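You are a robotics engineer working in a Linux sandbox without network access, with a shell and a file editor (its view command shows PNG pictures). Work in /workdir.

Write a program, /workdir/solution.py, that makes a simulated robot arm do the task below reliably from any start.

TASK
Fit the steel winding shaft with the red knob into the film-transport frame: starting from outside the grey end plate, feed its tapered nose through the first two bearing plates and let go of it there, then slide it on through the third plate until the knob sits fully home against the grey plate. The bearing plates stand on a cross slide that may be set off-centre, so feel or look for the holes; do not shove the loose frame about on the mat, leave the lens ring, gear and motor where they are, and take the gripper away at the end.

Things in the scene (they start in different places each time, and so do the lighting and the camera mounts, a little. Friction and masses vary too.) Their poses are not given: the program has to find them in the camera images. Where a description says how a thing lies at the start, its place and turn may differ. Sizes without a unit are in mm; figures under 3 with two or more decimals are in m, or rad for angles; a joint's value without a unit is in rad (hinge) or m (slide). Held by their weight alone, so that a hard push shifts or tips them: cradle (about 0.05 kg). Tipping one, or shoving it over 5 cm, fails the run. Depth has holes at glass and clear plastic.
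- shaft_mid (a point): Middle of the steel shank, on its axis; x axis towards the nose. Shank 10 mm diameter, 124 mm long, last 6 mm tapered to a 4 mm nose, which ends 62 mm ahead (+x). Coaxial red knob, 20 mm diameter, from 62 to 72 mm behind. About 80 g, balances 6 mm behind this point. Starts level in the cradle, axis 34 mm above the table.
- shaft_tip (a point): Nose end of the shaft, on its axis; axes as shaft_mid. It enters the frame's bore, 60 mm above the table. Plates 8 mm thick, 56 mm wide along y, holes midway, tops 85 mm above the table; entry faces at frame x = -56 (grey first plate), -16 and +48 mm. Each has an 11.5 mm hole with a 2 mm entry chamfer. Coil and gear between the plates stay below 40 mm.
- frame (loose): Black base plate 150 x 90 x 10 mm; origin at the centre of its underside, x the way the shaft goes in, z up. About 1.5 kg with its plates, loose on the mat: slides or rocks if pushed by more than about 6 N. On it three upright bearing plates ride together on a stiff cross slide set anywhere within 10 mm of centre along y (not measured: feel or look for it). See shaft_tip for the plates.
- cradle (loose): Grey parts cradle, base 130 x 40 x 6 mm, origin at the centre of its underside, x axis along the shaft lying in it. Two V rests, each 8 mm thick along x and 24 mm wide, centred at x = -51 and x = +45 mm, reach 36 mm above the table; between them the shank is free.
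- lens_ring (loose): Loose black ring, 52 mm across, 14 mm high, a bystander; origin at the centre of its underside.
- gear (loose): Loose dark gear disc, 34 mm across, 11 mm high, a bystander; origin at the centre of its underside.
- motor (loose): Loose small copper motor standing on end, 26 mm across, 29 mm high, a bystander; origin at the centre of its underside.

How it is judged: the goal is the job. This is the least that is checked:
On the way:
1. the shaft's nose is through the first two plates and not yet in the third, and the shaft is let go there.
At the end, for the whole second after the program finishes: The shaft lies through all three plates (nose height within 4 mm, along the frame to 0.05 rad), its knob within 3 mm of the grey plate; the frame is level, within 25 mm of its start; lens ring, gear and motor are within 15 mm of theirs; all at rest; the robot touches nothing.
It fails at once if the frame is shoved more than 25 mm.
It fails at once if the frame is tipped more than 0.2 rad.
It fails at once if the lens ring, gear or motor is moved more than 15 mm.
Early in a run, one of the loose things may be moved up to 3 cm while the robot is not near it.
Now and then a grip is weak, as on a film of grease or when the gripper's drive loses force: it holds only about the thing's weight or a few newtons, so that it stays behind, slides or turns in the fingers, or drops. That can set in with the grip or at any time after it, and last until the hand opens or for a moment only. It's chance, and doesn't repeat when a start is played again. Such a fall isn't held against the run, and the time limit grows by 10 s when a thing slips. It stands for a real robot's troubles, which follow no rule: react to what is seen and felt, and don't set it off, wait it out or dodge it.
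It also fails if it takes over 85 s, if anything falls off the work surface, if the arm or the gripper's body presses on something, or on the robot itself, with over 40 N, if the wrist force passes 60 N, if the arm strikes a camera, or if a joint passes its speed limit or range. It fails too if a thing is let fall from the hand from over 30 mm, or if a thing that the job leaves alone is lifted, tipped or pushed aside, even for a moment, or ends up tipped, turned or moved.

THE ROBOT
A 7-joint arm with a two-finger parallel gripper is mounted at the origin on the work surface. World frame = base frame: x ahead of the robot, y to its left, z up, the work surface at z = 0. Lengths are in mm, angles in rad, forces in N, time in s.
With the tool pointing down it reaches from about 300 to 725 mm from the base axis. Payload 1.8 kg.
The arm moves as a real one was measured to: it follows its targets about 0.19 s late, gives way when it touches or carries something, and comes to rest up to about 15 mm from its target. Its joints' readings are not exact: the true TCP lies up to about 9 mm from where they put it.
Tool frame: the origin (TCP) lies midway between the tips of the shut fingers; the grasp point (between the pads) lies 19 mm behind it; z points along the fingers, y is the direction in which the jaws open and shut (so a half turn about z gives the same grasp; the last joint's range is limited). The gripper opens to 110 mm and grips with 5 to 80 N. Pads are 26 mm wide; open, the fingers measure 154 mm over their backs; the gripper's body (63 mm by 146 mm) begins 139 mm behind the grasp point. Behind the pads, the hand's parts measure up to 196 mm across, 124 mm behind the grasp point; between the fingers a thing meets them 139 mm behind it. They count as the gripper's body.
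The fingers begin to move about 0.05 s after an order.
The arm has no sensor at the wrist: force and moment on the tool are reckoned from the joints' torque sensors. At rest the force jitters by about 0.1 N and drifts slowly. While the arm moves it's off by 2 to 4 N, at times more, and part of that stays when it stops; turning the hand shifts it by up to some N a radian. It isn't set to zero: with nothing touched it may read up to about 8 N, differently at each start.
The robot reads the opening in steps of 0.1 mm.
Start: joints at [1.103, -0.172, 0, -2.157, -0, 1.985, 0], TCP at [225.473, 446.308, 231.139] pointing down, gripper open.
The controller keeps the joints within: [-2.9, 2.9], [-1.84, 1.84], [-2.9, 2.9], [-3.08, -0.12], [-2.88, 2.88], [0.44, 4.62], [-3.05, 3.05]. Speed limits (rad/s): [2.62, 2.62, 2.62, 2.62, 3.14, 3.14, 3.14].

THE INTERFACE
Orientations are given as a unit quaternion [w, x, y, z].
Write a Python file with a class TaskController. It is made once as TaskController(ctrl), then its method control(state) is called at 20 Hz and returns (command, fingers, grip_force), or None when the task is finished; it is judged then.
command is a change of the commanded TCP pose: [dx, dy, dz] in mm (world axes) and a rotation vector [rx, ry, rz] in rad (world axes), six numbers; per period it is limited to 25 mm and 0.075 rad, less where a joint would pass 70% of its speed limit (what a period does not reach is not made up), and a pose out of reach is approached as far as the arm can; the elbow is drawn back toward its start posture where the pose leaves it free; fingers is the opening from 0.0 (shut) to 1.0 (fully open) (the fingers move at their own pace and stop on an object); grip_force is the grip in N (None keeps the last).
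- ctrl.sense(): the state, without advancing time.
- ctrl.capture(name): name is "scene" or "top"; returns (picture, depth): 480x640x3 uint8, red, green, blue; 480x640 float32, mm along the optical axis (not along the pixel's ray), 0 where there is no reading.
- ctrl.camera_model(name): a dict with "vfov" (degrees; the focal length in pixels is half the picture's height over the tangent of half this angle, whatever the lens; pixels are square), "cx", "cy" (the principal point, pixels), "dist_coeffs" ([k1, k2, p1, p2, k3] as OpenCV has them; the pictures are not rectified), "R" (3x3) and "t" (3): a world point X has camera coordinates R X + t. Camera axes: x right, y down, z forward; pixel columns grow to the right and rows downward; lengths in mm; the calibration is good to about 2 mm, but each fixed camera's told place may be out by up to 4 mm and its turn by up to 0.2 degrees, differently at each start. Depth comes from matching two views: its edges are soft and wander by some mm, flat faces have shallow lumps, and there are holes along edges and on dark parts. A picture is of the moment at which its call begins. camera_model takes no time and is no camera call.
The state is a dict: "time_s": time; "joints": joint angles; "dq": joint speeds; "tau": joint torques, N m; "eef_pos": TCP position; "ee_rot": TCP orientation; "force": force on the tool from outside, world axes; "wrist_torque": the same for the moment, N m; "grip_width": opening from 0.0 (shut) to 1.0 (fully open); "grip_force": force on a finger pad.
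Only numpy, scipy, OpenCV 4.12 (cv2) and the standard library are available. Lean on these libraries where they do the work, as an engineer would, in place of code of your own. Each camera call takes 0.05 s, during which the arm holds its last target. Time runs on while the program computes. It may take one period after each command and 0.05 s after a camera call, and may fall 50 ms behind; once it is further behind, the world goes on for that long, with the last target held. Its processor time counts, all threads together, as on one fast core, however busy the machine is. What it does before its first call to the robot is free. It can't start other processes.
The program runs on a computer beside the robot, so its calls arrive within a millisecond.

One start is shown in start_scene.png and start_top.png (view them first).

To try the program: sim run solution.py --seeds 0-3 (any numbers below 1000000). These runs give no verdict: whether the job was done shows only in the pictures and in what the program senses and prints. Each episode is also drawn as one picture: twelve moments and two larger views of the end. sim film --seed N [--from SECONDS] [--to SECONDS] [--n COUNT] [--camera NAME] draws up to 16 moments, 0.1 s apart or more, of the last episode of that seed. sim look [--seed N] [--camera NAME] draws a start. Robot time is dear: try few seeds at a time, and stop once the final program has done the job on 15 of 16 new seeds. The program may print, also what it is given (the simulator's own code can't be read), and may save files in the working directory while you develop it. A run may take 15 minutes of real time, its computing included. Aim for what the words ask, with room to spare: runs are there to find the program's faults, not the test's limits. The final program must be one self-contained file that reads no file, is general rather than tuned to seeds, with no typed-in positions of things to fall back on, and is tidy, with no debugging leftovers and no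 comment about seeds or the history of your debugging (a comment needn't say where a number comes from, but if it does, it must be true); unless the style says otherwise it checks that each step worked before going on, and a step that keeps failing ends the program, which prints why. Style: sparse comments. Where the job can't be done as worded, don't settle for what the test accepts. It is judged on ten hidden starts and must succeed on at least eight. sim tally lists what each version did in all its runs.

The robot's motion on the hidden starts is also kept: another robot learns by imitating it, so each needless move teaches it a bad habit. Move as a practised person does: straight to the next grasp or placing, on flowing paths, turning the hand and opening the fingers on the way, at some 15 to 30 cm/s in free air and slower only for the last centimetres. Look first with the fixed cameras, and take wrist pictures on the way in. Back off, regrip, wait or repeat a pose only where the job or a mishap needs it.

View /workdir/start_scene.png

View /workdir/start_top.png

```bash
cd /workdir; ls -la; sim --help; sim run --help; sim film --help; sim look --help; nproc; python3 -c "import matplotlib; print(matplotlib.__version__)"
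```

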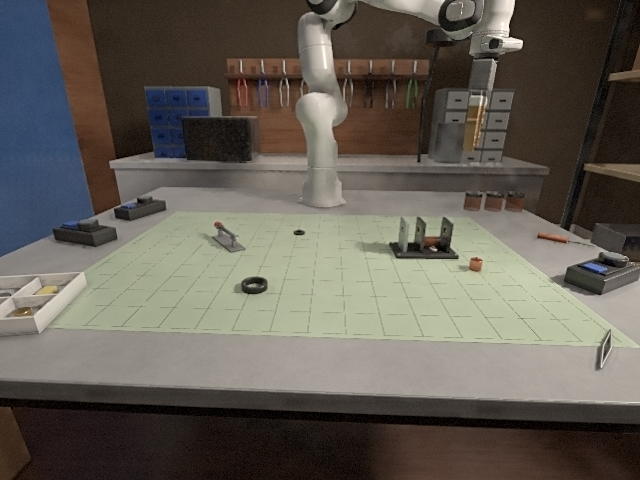

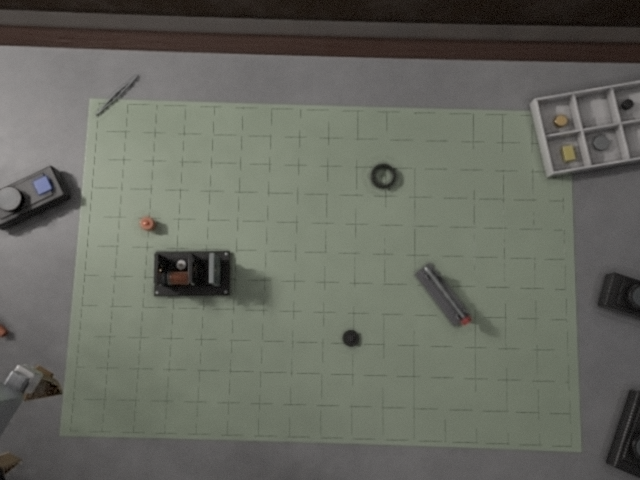

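```text
total 768
drwxr-xr-x  3 agent agent   4096 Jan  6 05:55 .
drwxr-xr-x 23 root  root    4096 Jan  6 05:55 ..
drwxr-xr-x  2 agent agent   4096 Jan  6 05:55 pics
-rw-r--r--  1 agent agent 415089 Jan  1  1970 start_scene.png
-rw-r--r--  1 agent agent 356186 Jan  1  1970 start_top.png
usage: sim [-h] {run,look,film,tally} ...

positional arguments:
  {run,look,film,tally}

options:
  -h, --help            show this help message and exit
usage: sim run [-h] [--seeds SEEDS] [--film] program

positional arguments:
  program

options:
  -h, --help     show this help message and exit
  --seeds SEEDS
  --film
usage: sim film [-h] [--seed SEED] [--from START] [--to STOP] [--n N]
                [--camera CAMERA]

options:
  -h, --help       show this help message and exit
  --seed SEED
  --from START
  --to STOP
  --n N
  --camera CAMERA
usage: sim look [-h] [--seed SEED] [--camera CAMERA]

options:
  -h, --help       show this help message and exit
  --seed SEED
  --camera CAMERA
4
Traceback (most recent call last):
  File "<string>", line 1, in <module>
    import matplotlib; print(matplotlib.__version__)
    ^^^^^^^^^^^^^^^^^
ModuleNotFoundError: No module named 'matplotlib'
```

```bash
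cd /workdir; mkdir -p data; cat > grab.py <<'E'
import numpy as np, pickle, os, glob
class TaskController:
    def __init__(s, ctrl):
        s.c=ctrl
    def control(s, st):
        d={'st':st}
        for n in ('top','scene'):
            d[n]=[s.c.capture(n) for _ in range(4)]
            d[n+'_m']=s.c.camera_model(n)
        k=len(glob.glob('/workdir/data/g*.pkl'))
        pickle.dump(d,open('/workdir/data/g%d.pkl'%k,'wb'))
        print(k, st, d['top_m'], d['scene_m'])
        return None
E
time sim run grab.py --seeds 0; ls data pics; python3 -c "import sys,scipy,numpy;print(sys.version,scipy.__version__,numpy.__version__)"
```

```text
seed 0: ran (1.7 s)
  peaks (forces smoothed over 0.04 s; joint_speed as a share of its limit): {'wrist_N': 0.04, 'joint_speed': 0.0}
  printed:
    0 {'time_s': 0.0, 'joints': array([ 1.10298949e+00, -1.72398740e-01, -4.95779265e-04, -2.15573660e+00,
           -2.76036761e-08,  1.98526438e+00,  1.93272505e-05]), 'dq': array([-0.00242398, -0.00153414, -0.00263603, -0.0006555 ,  0.00101203,
            0.00385044,  0.00049694]), 'tau': array([  0.60775194, -28.74163802,   0.4467964 ,  25.70912344,
             1.0505001 ,   2.09766102,  -0.16935553]), 'eef_pos': array([225.94649034, 446.70971461, 231.95646061]), 'ee_rot': array([-5.40726277e-04,  8.51874903e-01,  5.23744423e-01,  7.98291447e-04]), 'force': array([ 2.10255577,  2.43826406, -3.98184525]), 'wrist_torque': array([ 0.28092154, -0.515556  , -0.16859719]), 'grip_force': 0.0, 'grip_width': 0.9995294117647058} {'vfov': 43.73247023268707, 'cx': 316.750822866177, 'cy': 245.25238913359223, 'dist_coeffs': array([0.03721624, 0.        , 0.        , 0.        , 0.        ]), 'R': array([[-0.00589258, -0.9999807 ,  0.0019708 ],
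           [-0.98756927,  0.00550985, -0.15708779],
           [ 0.1570739 , -0.00287195, -0.98758268]]), 't': array([  -2.24444304,  542.71233515, 1108.08805285])} {'vfov': 70.43758021124606, 'cx': 315.1375537900444, 'cy': 240.72505199521888, 'dist_coeffs': array([-0.00636605,  0.        ,  0.        ,  0.        ,  0.        ]), 'R': array([[-0.03616942,  0.99932904,  0.00576601],
           [ 0.38670754,  0.01931621, -0.92200009],
           [-0.92149284, -0.03111844, -0.38714673]]), 't': array([   9.86697241, -164.26862229, 1291.09465145])}
1 run
data:
g0.pkl

pics:
3.13.15 (main, Aug  5 2026, 12:25:43) [GCC 15.3.0] 1.16.1 2.3.5

real	0m15.513s
user	0m0.051s
sys	0m0.038s
```

```bash
cd /workdir; sim run grab.py --seeds 1-9 | grep -v '^  ' ; ls data pics; cat > v.py <<'E'
import pickle,cv2,numpy as np
T=[];S=[]
for k in range(9):
    d=pickle.load(open(f'data/g{k}.pkl','rb'))
    T.append(d['top'][0][0]);S.append(d['scene'][0][0])
    for n in('top','scene'):
        m=d[n+'_m'];print(k,n,np.round(-m['R'].T@m['t']),round(m['vfov'],1),m['dist_coeffs'])
for n,L in(('t',T),('s',S)):
    cv2.imwrite(f'm{n}.png',np.vstack([np.hstack(L[i*3:i*3+3]) for i in range(3)])[...,::-1])
E
python3 v.py
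```

View /workdir/mt.png

View /workdir/ms.png

```text
seed 1: ran (1.7 s)
seed 2: ran (1.7 s)
seed 3: ran (1.7 s)
seed 4: ran (1.7 s)
seed 5: ran (1.7 s)
seed 6: ran (1.7 s)
seed 7: ran (1.7 s)
seed 8: ran (1.7 s)
seed 9: ran (1.7 s)
9 run
data:
g0.pkl
g1.pkl
g2.pkl
g3.pkl
g4.pkl
g5.pkl
g6.pkl
g7.pkl
g8.pkl
g9.pkl

pics:
0 top [ 362.   -2. 1180.] 43.7 [0.03721624 0.         0.         0.         0.        ]
0 scene [1254.   33.  348.] 70.4 [-0.00636605  0.          0.          0.          0.        ]
1 top [ 370.    9. 1207.] 43.7 [0.03721624 0.         0.         0.         0.        ]
1 scene [1272.   22.  337.] 70.4 [-0.00636605  0.          0.          0.          0.        ]
2 top [ 347.    8. 1202.] 43.7 [0.03721624 0.         0.         0.         0.        ]
2 scene [1256.   11.  312.] 70.4 [-0.00636605  0.          0.          0.          0.        ]
3 top [ 357.   26. 1205.] 43.7 [0.03721624 0.         0.         0.         0.        ]
3 scene [1274.   38.  336.] 70.4 [-0.00636605  0.          0.          0.          0.        ]
4 top [ 348.   -5. 1206.] 43.7 [0.03721624 0.         0.         0.         0.        ]
4 scene [1270.   48.  335.] 70.4 [-0.00636605  0.          0.          0.          0.        ]
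5 top [ 384.   -6. 1195.] 43.7 [0.03721624 0.         0.         0.         0.        ]
5 scene [1255.   26.  341.] 70.4 [-0.00636605  0.          0.          0.          0.        ]
6 top [ 356.   20. 1194.] 43.7 [0.03721624 0.         0.         0.         0.        ]
6 scene [1259.   20.  335.] 70.4 [-0.00636605  0.          0.          0.          0.        ]
7 top [ 3.440e+02 -1.000e+00  1.186e+03] 43.7 [0.03721624 0.         0.         0.         0.        ]
7 scene [1248.   15.  311.] 70.4 [-0.00636605  0.          0.          0.          0.        ]
8 top [ 378.   18. 1196.] 43.7 [0.03721624 0.         0.         0.         0.        ]
8 scene [1286.   32.  310.] 70.4 [-0.00636605  0.          0.          0.          0.        ]
```

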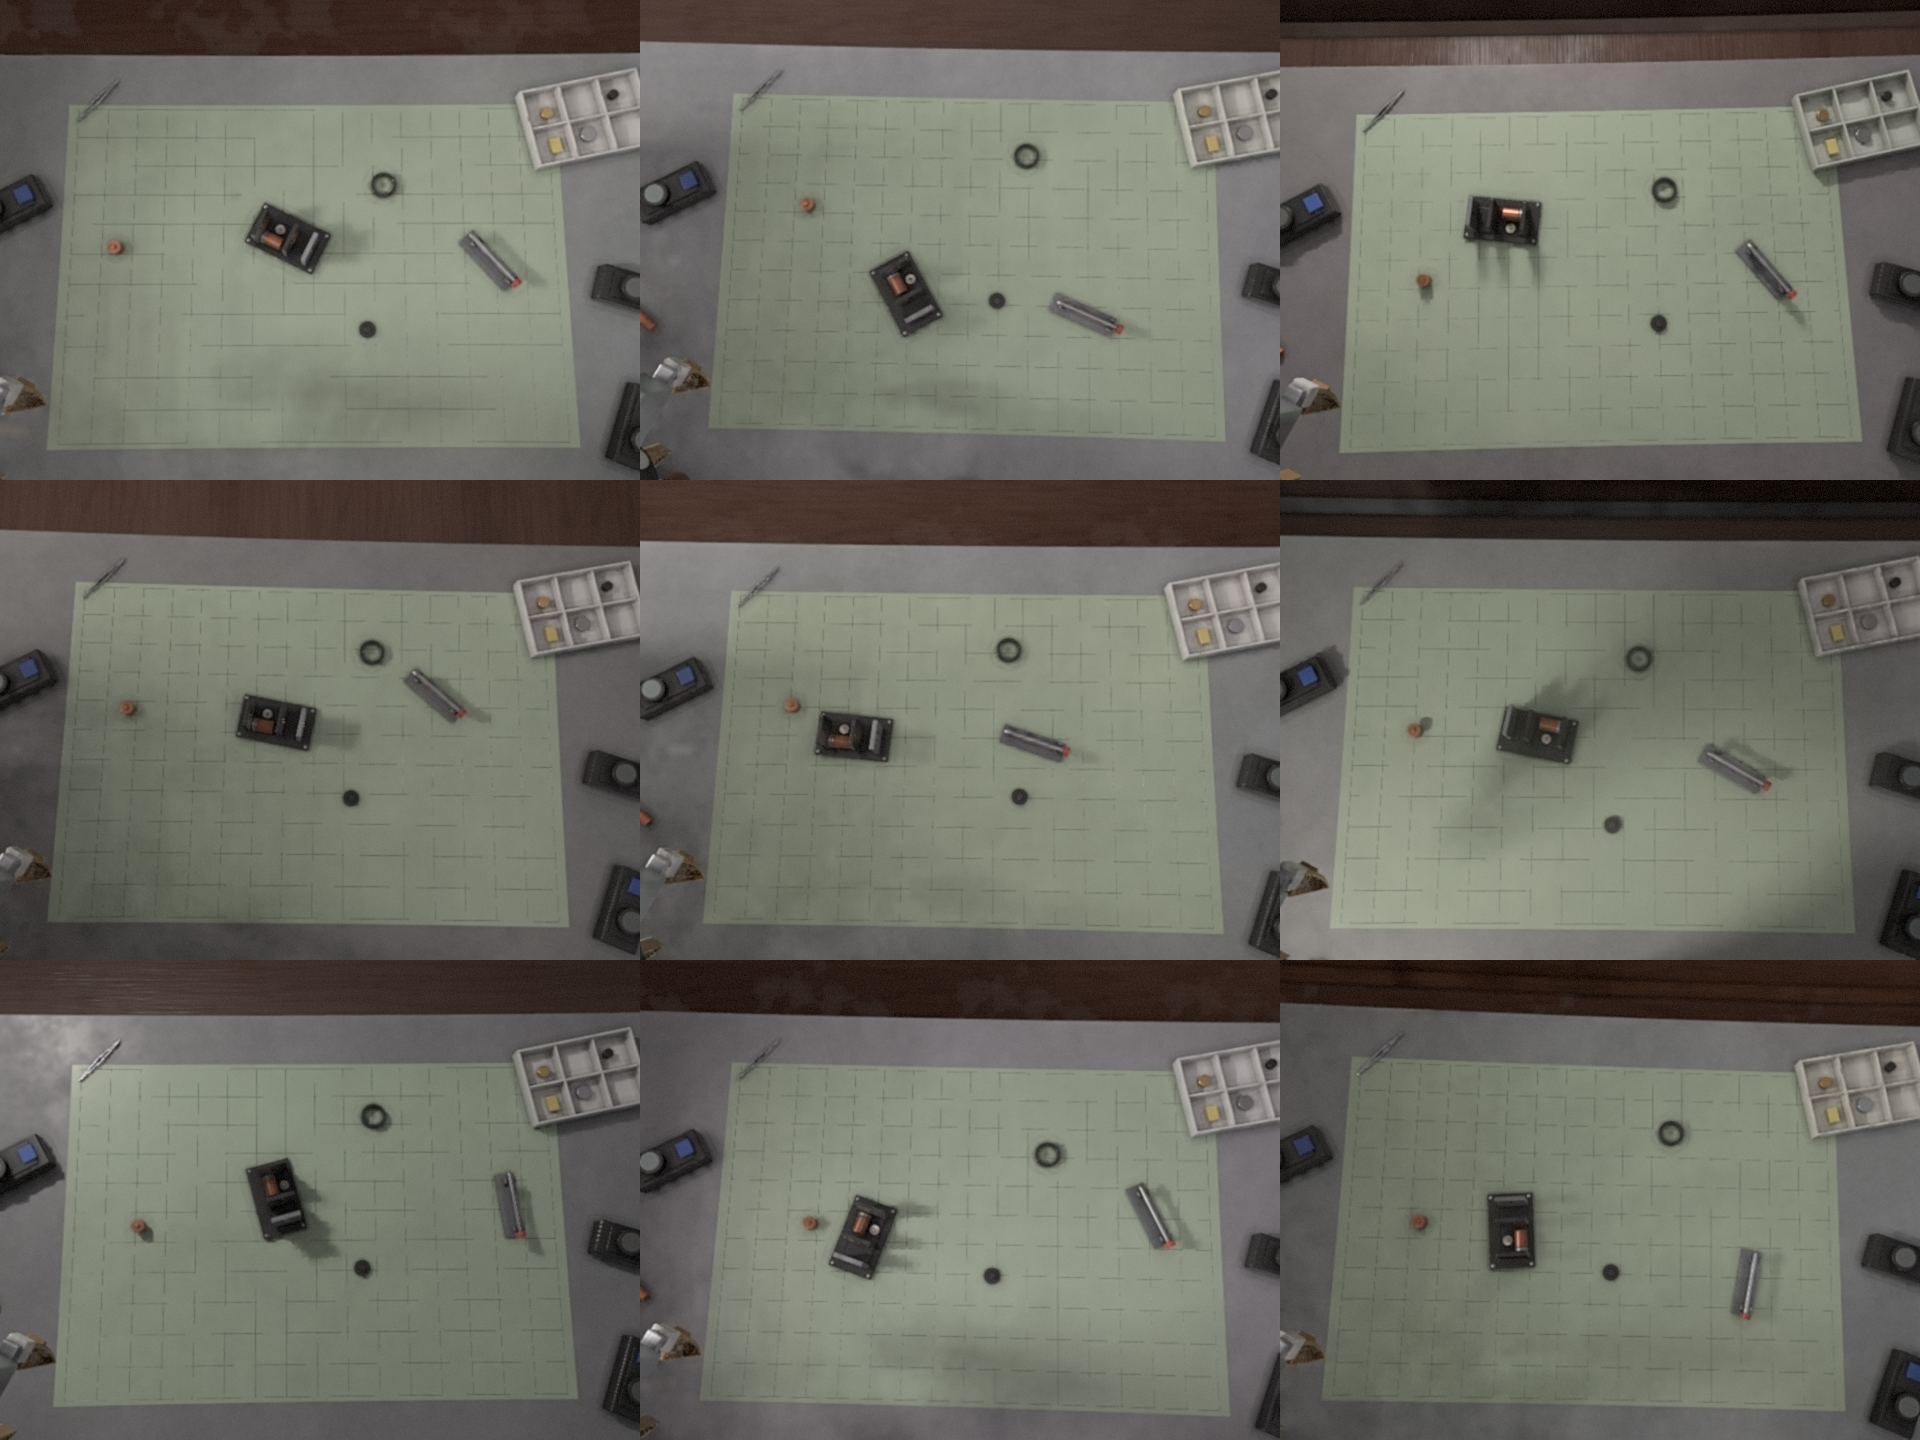

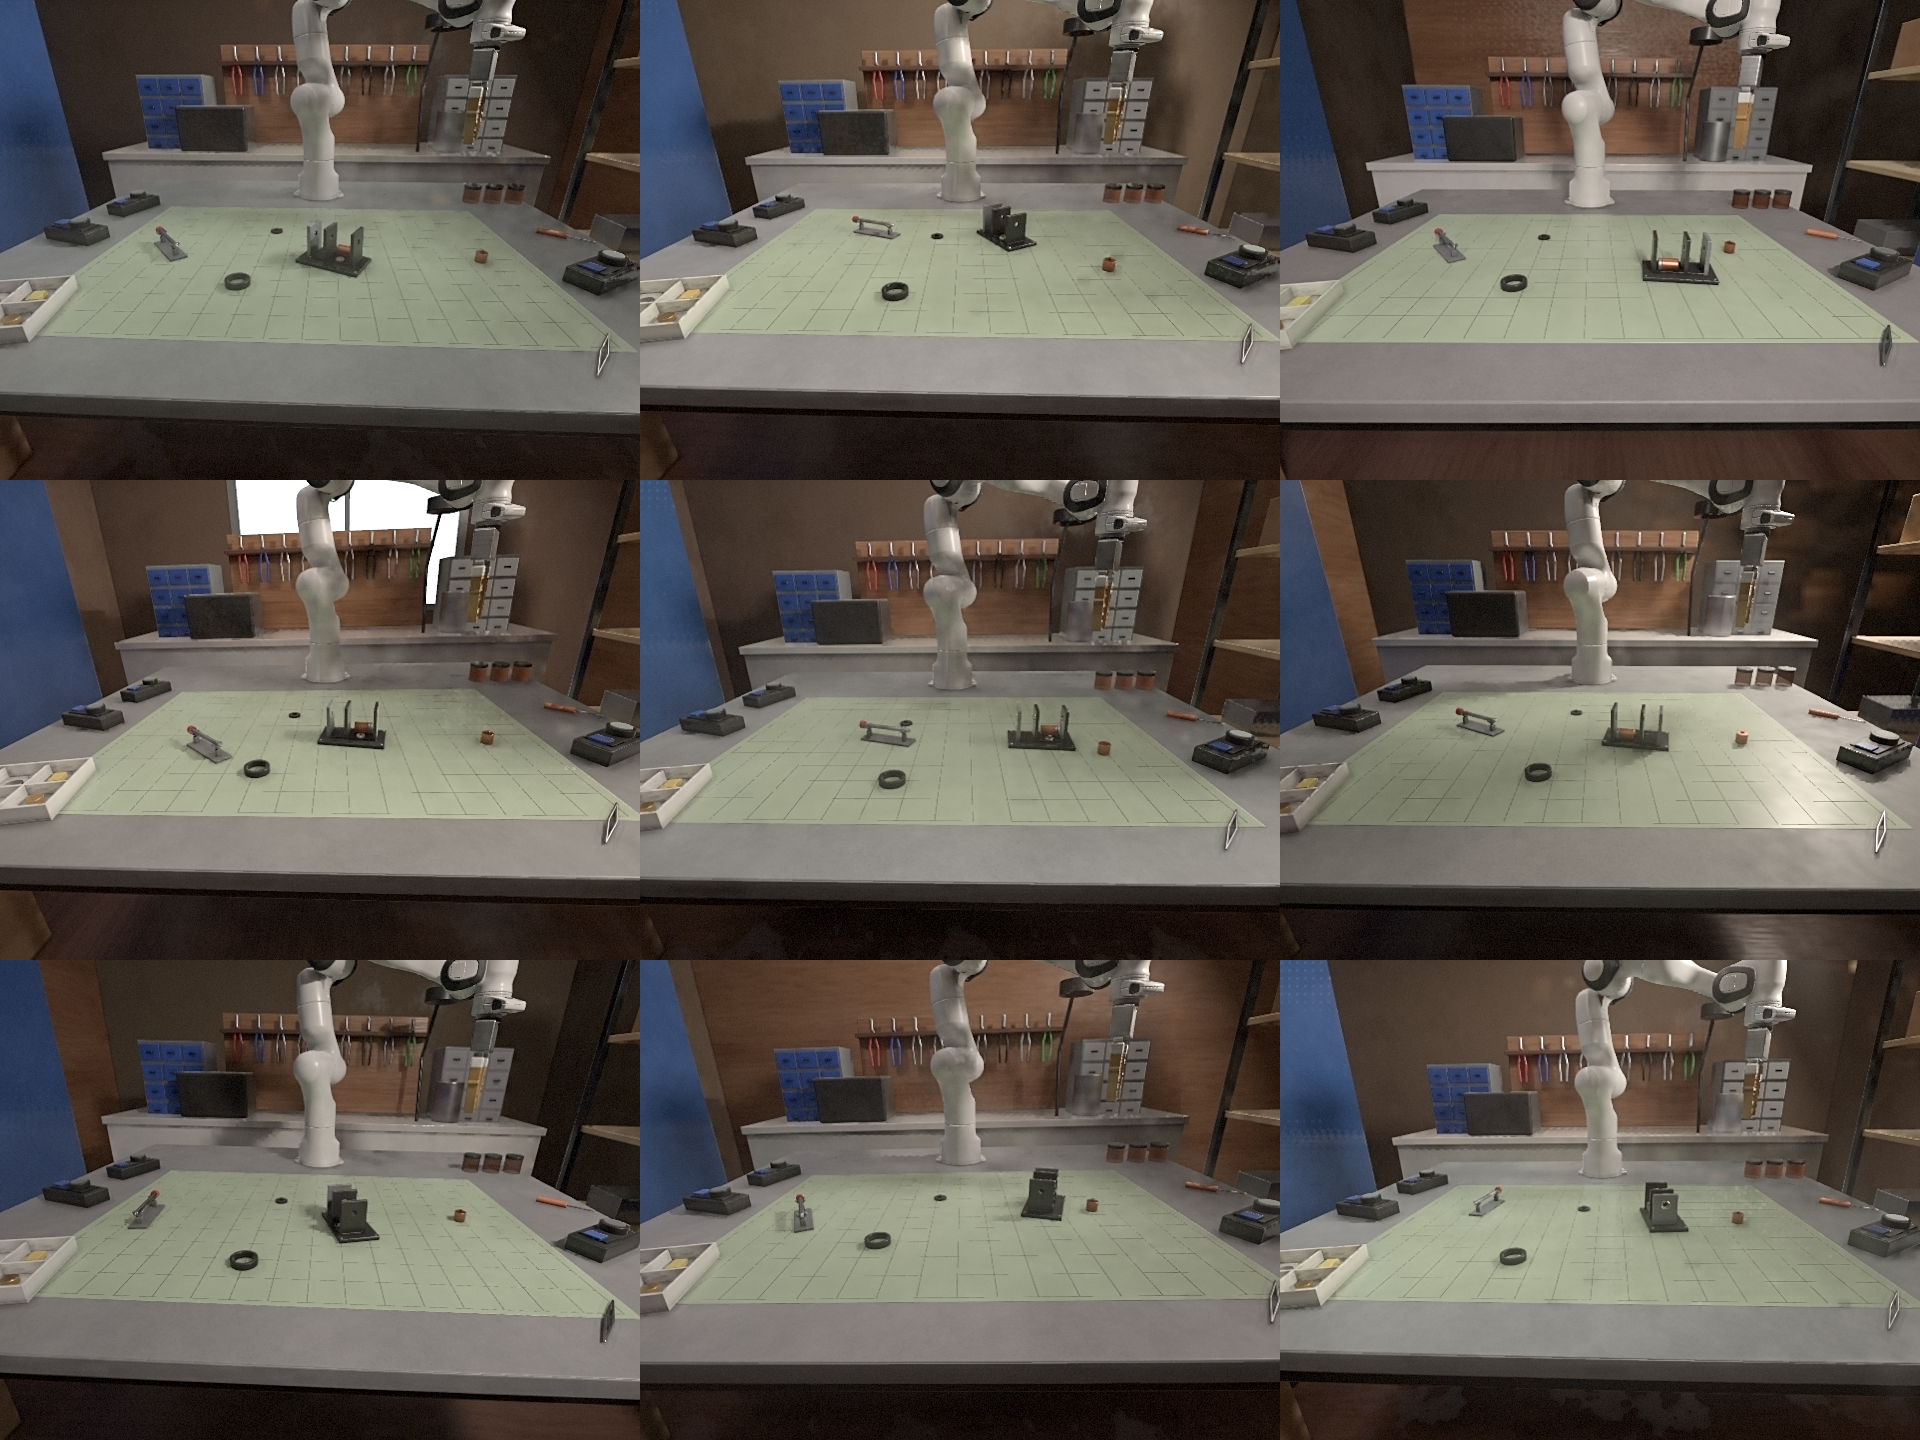

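```bash
cd /workdir; cat > v2.py <<'E'
import pickle,cv2,numpy as np
def rays(m):
    f=240/np.tan(np.radians(m['vfov'])/2);K=np.array([[f,0,m['cx']],[0,f,m['cy']],[0,0,1]])
    u,v=np.meshgrid(np.arange(640.),np.arange(480.))
    p=cv2.undistortPoints(np.stack([u,v],-1).reshape(-1,1,2),K,m['dist_coeffs']).reshape(480,640,2)
    return np.dstack([p,np.ones((480,640))])
def xyz(m,d): return (rays(m)*d[...,None]-m['t'])@m['R']
if __name__=='__main__':
  C={0:((288,238),(492,260),(333,248),(170,243)),2:((222,220),(487,270),(400,258),(168,245)),6:((277,238),(510,245),(350,255),(147,250))}
  rows=[]
  for k,c in C.items():
    d=pickle.load(open(f'data/g{k}.pkl','rb'))
    r1=[];r2=[]
    for (u,v),n in zip(c,('top','top','scene','scene')):
        im,de=d[n][0];z=xyz(d[n+'_m'],de)[...,2]
        h=cv2.applyColorMap(np.clip((z+10)*2.4,0,255).astype(np.uint8),cv2.COLORMAP_JET);h[de==0]=0
        s=np.s_[v-40:v+40,u-55:u+55]
        r1.append(cv2.resize(im[s][...,::-1],None,fx=4.4,fy=4.4,interpolation=cv2.INTER_CUBIC));r2.append(cv2.resize(h[s],None,fx=4.4,fy=4.4,interpolation=cv2.INTER_NEAREST))
    rows+=[np.hstack(r1),np.hstack(r2)]
    print(np.std([x[0].astype(float) for x in d['top']],0).mean(),np.median(np.std([x[1] for x in d['top']],0)))
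  cv2.imwrite('z.png',np.vstack(rows))
E
python3 v2.py
```

View /workdir/z.png

```text
1.2250803413576987 2.0985436
1.2730626966144043 2.2471895
1.3062502588837004 2.1599047
```

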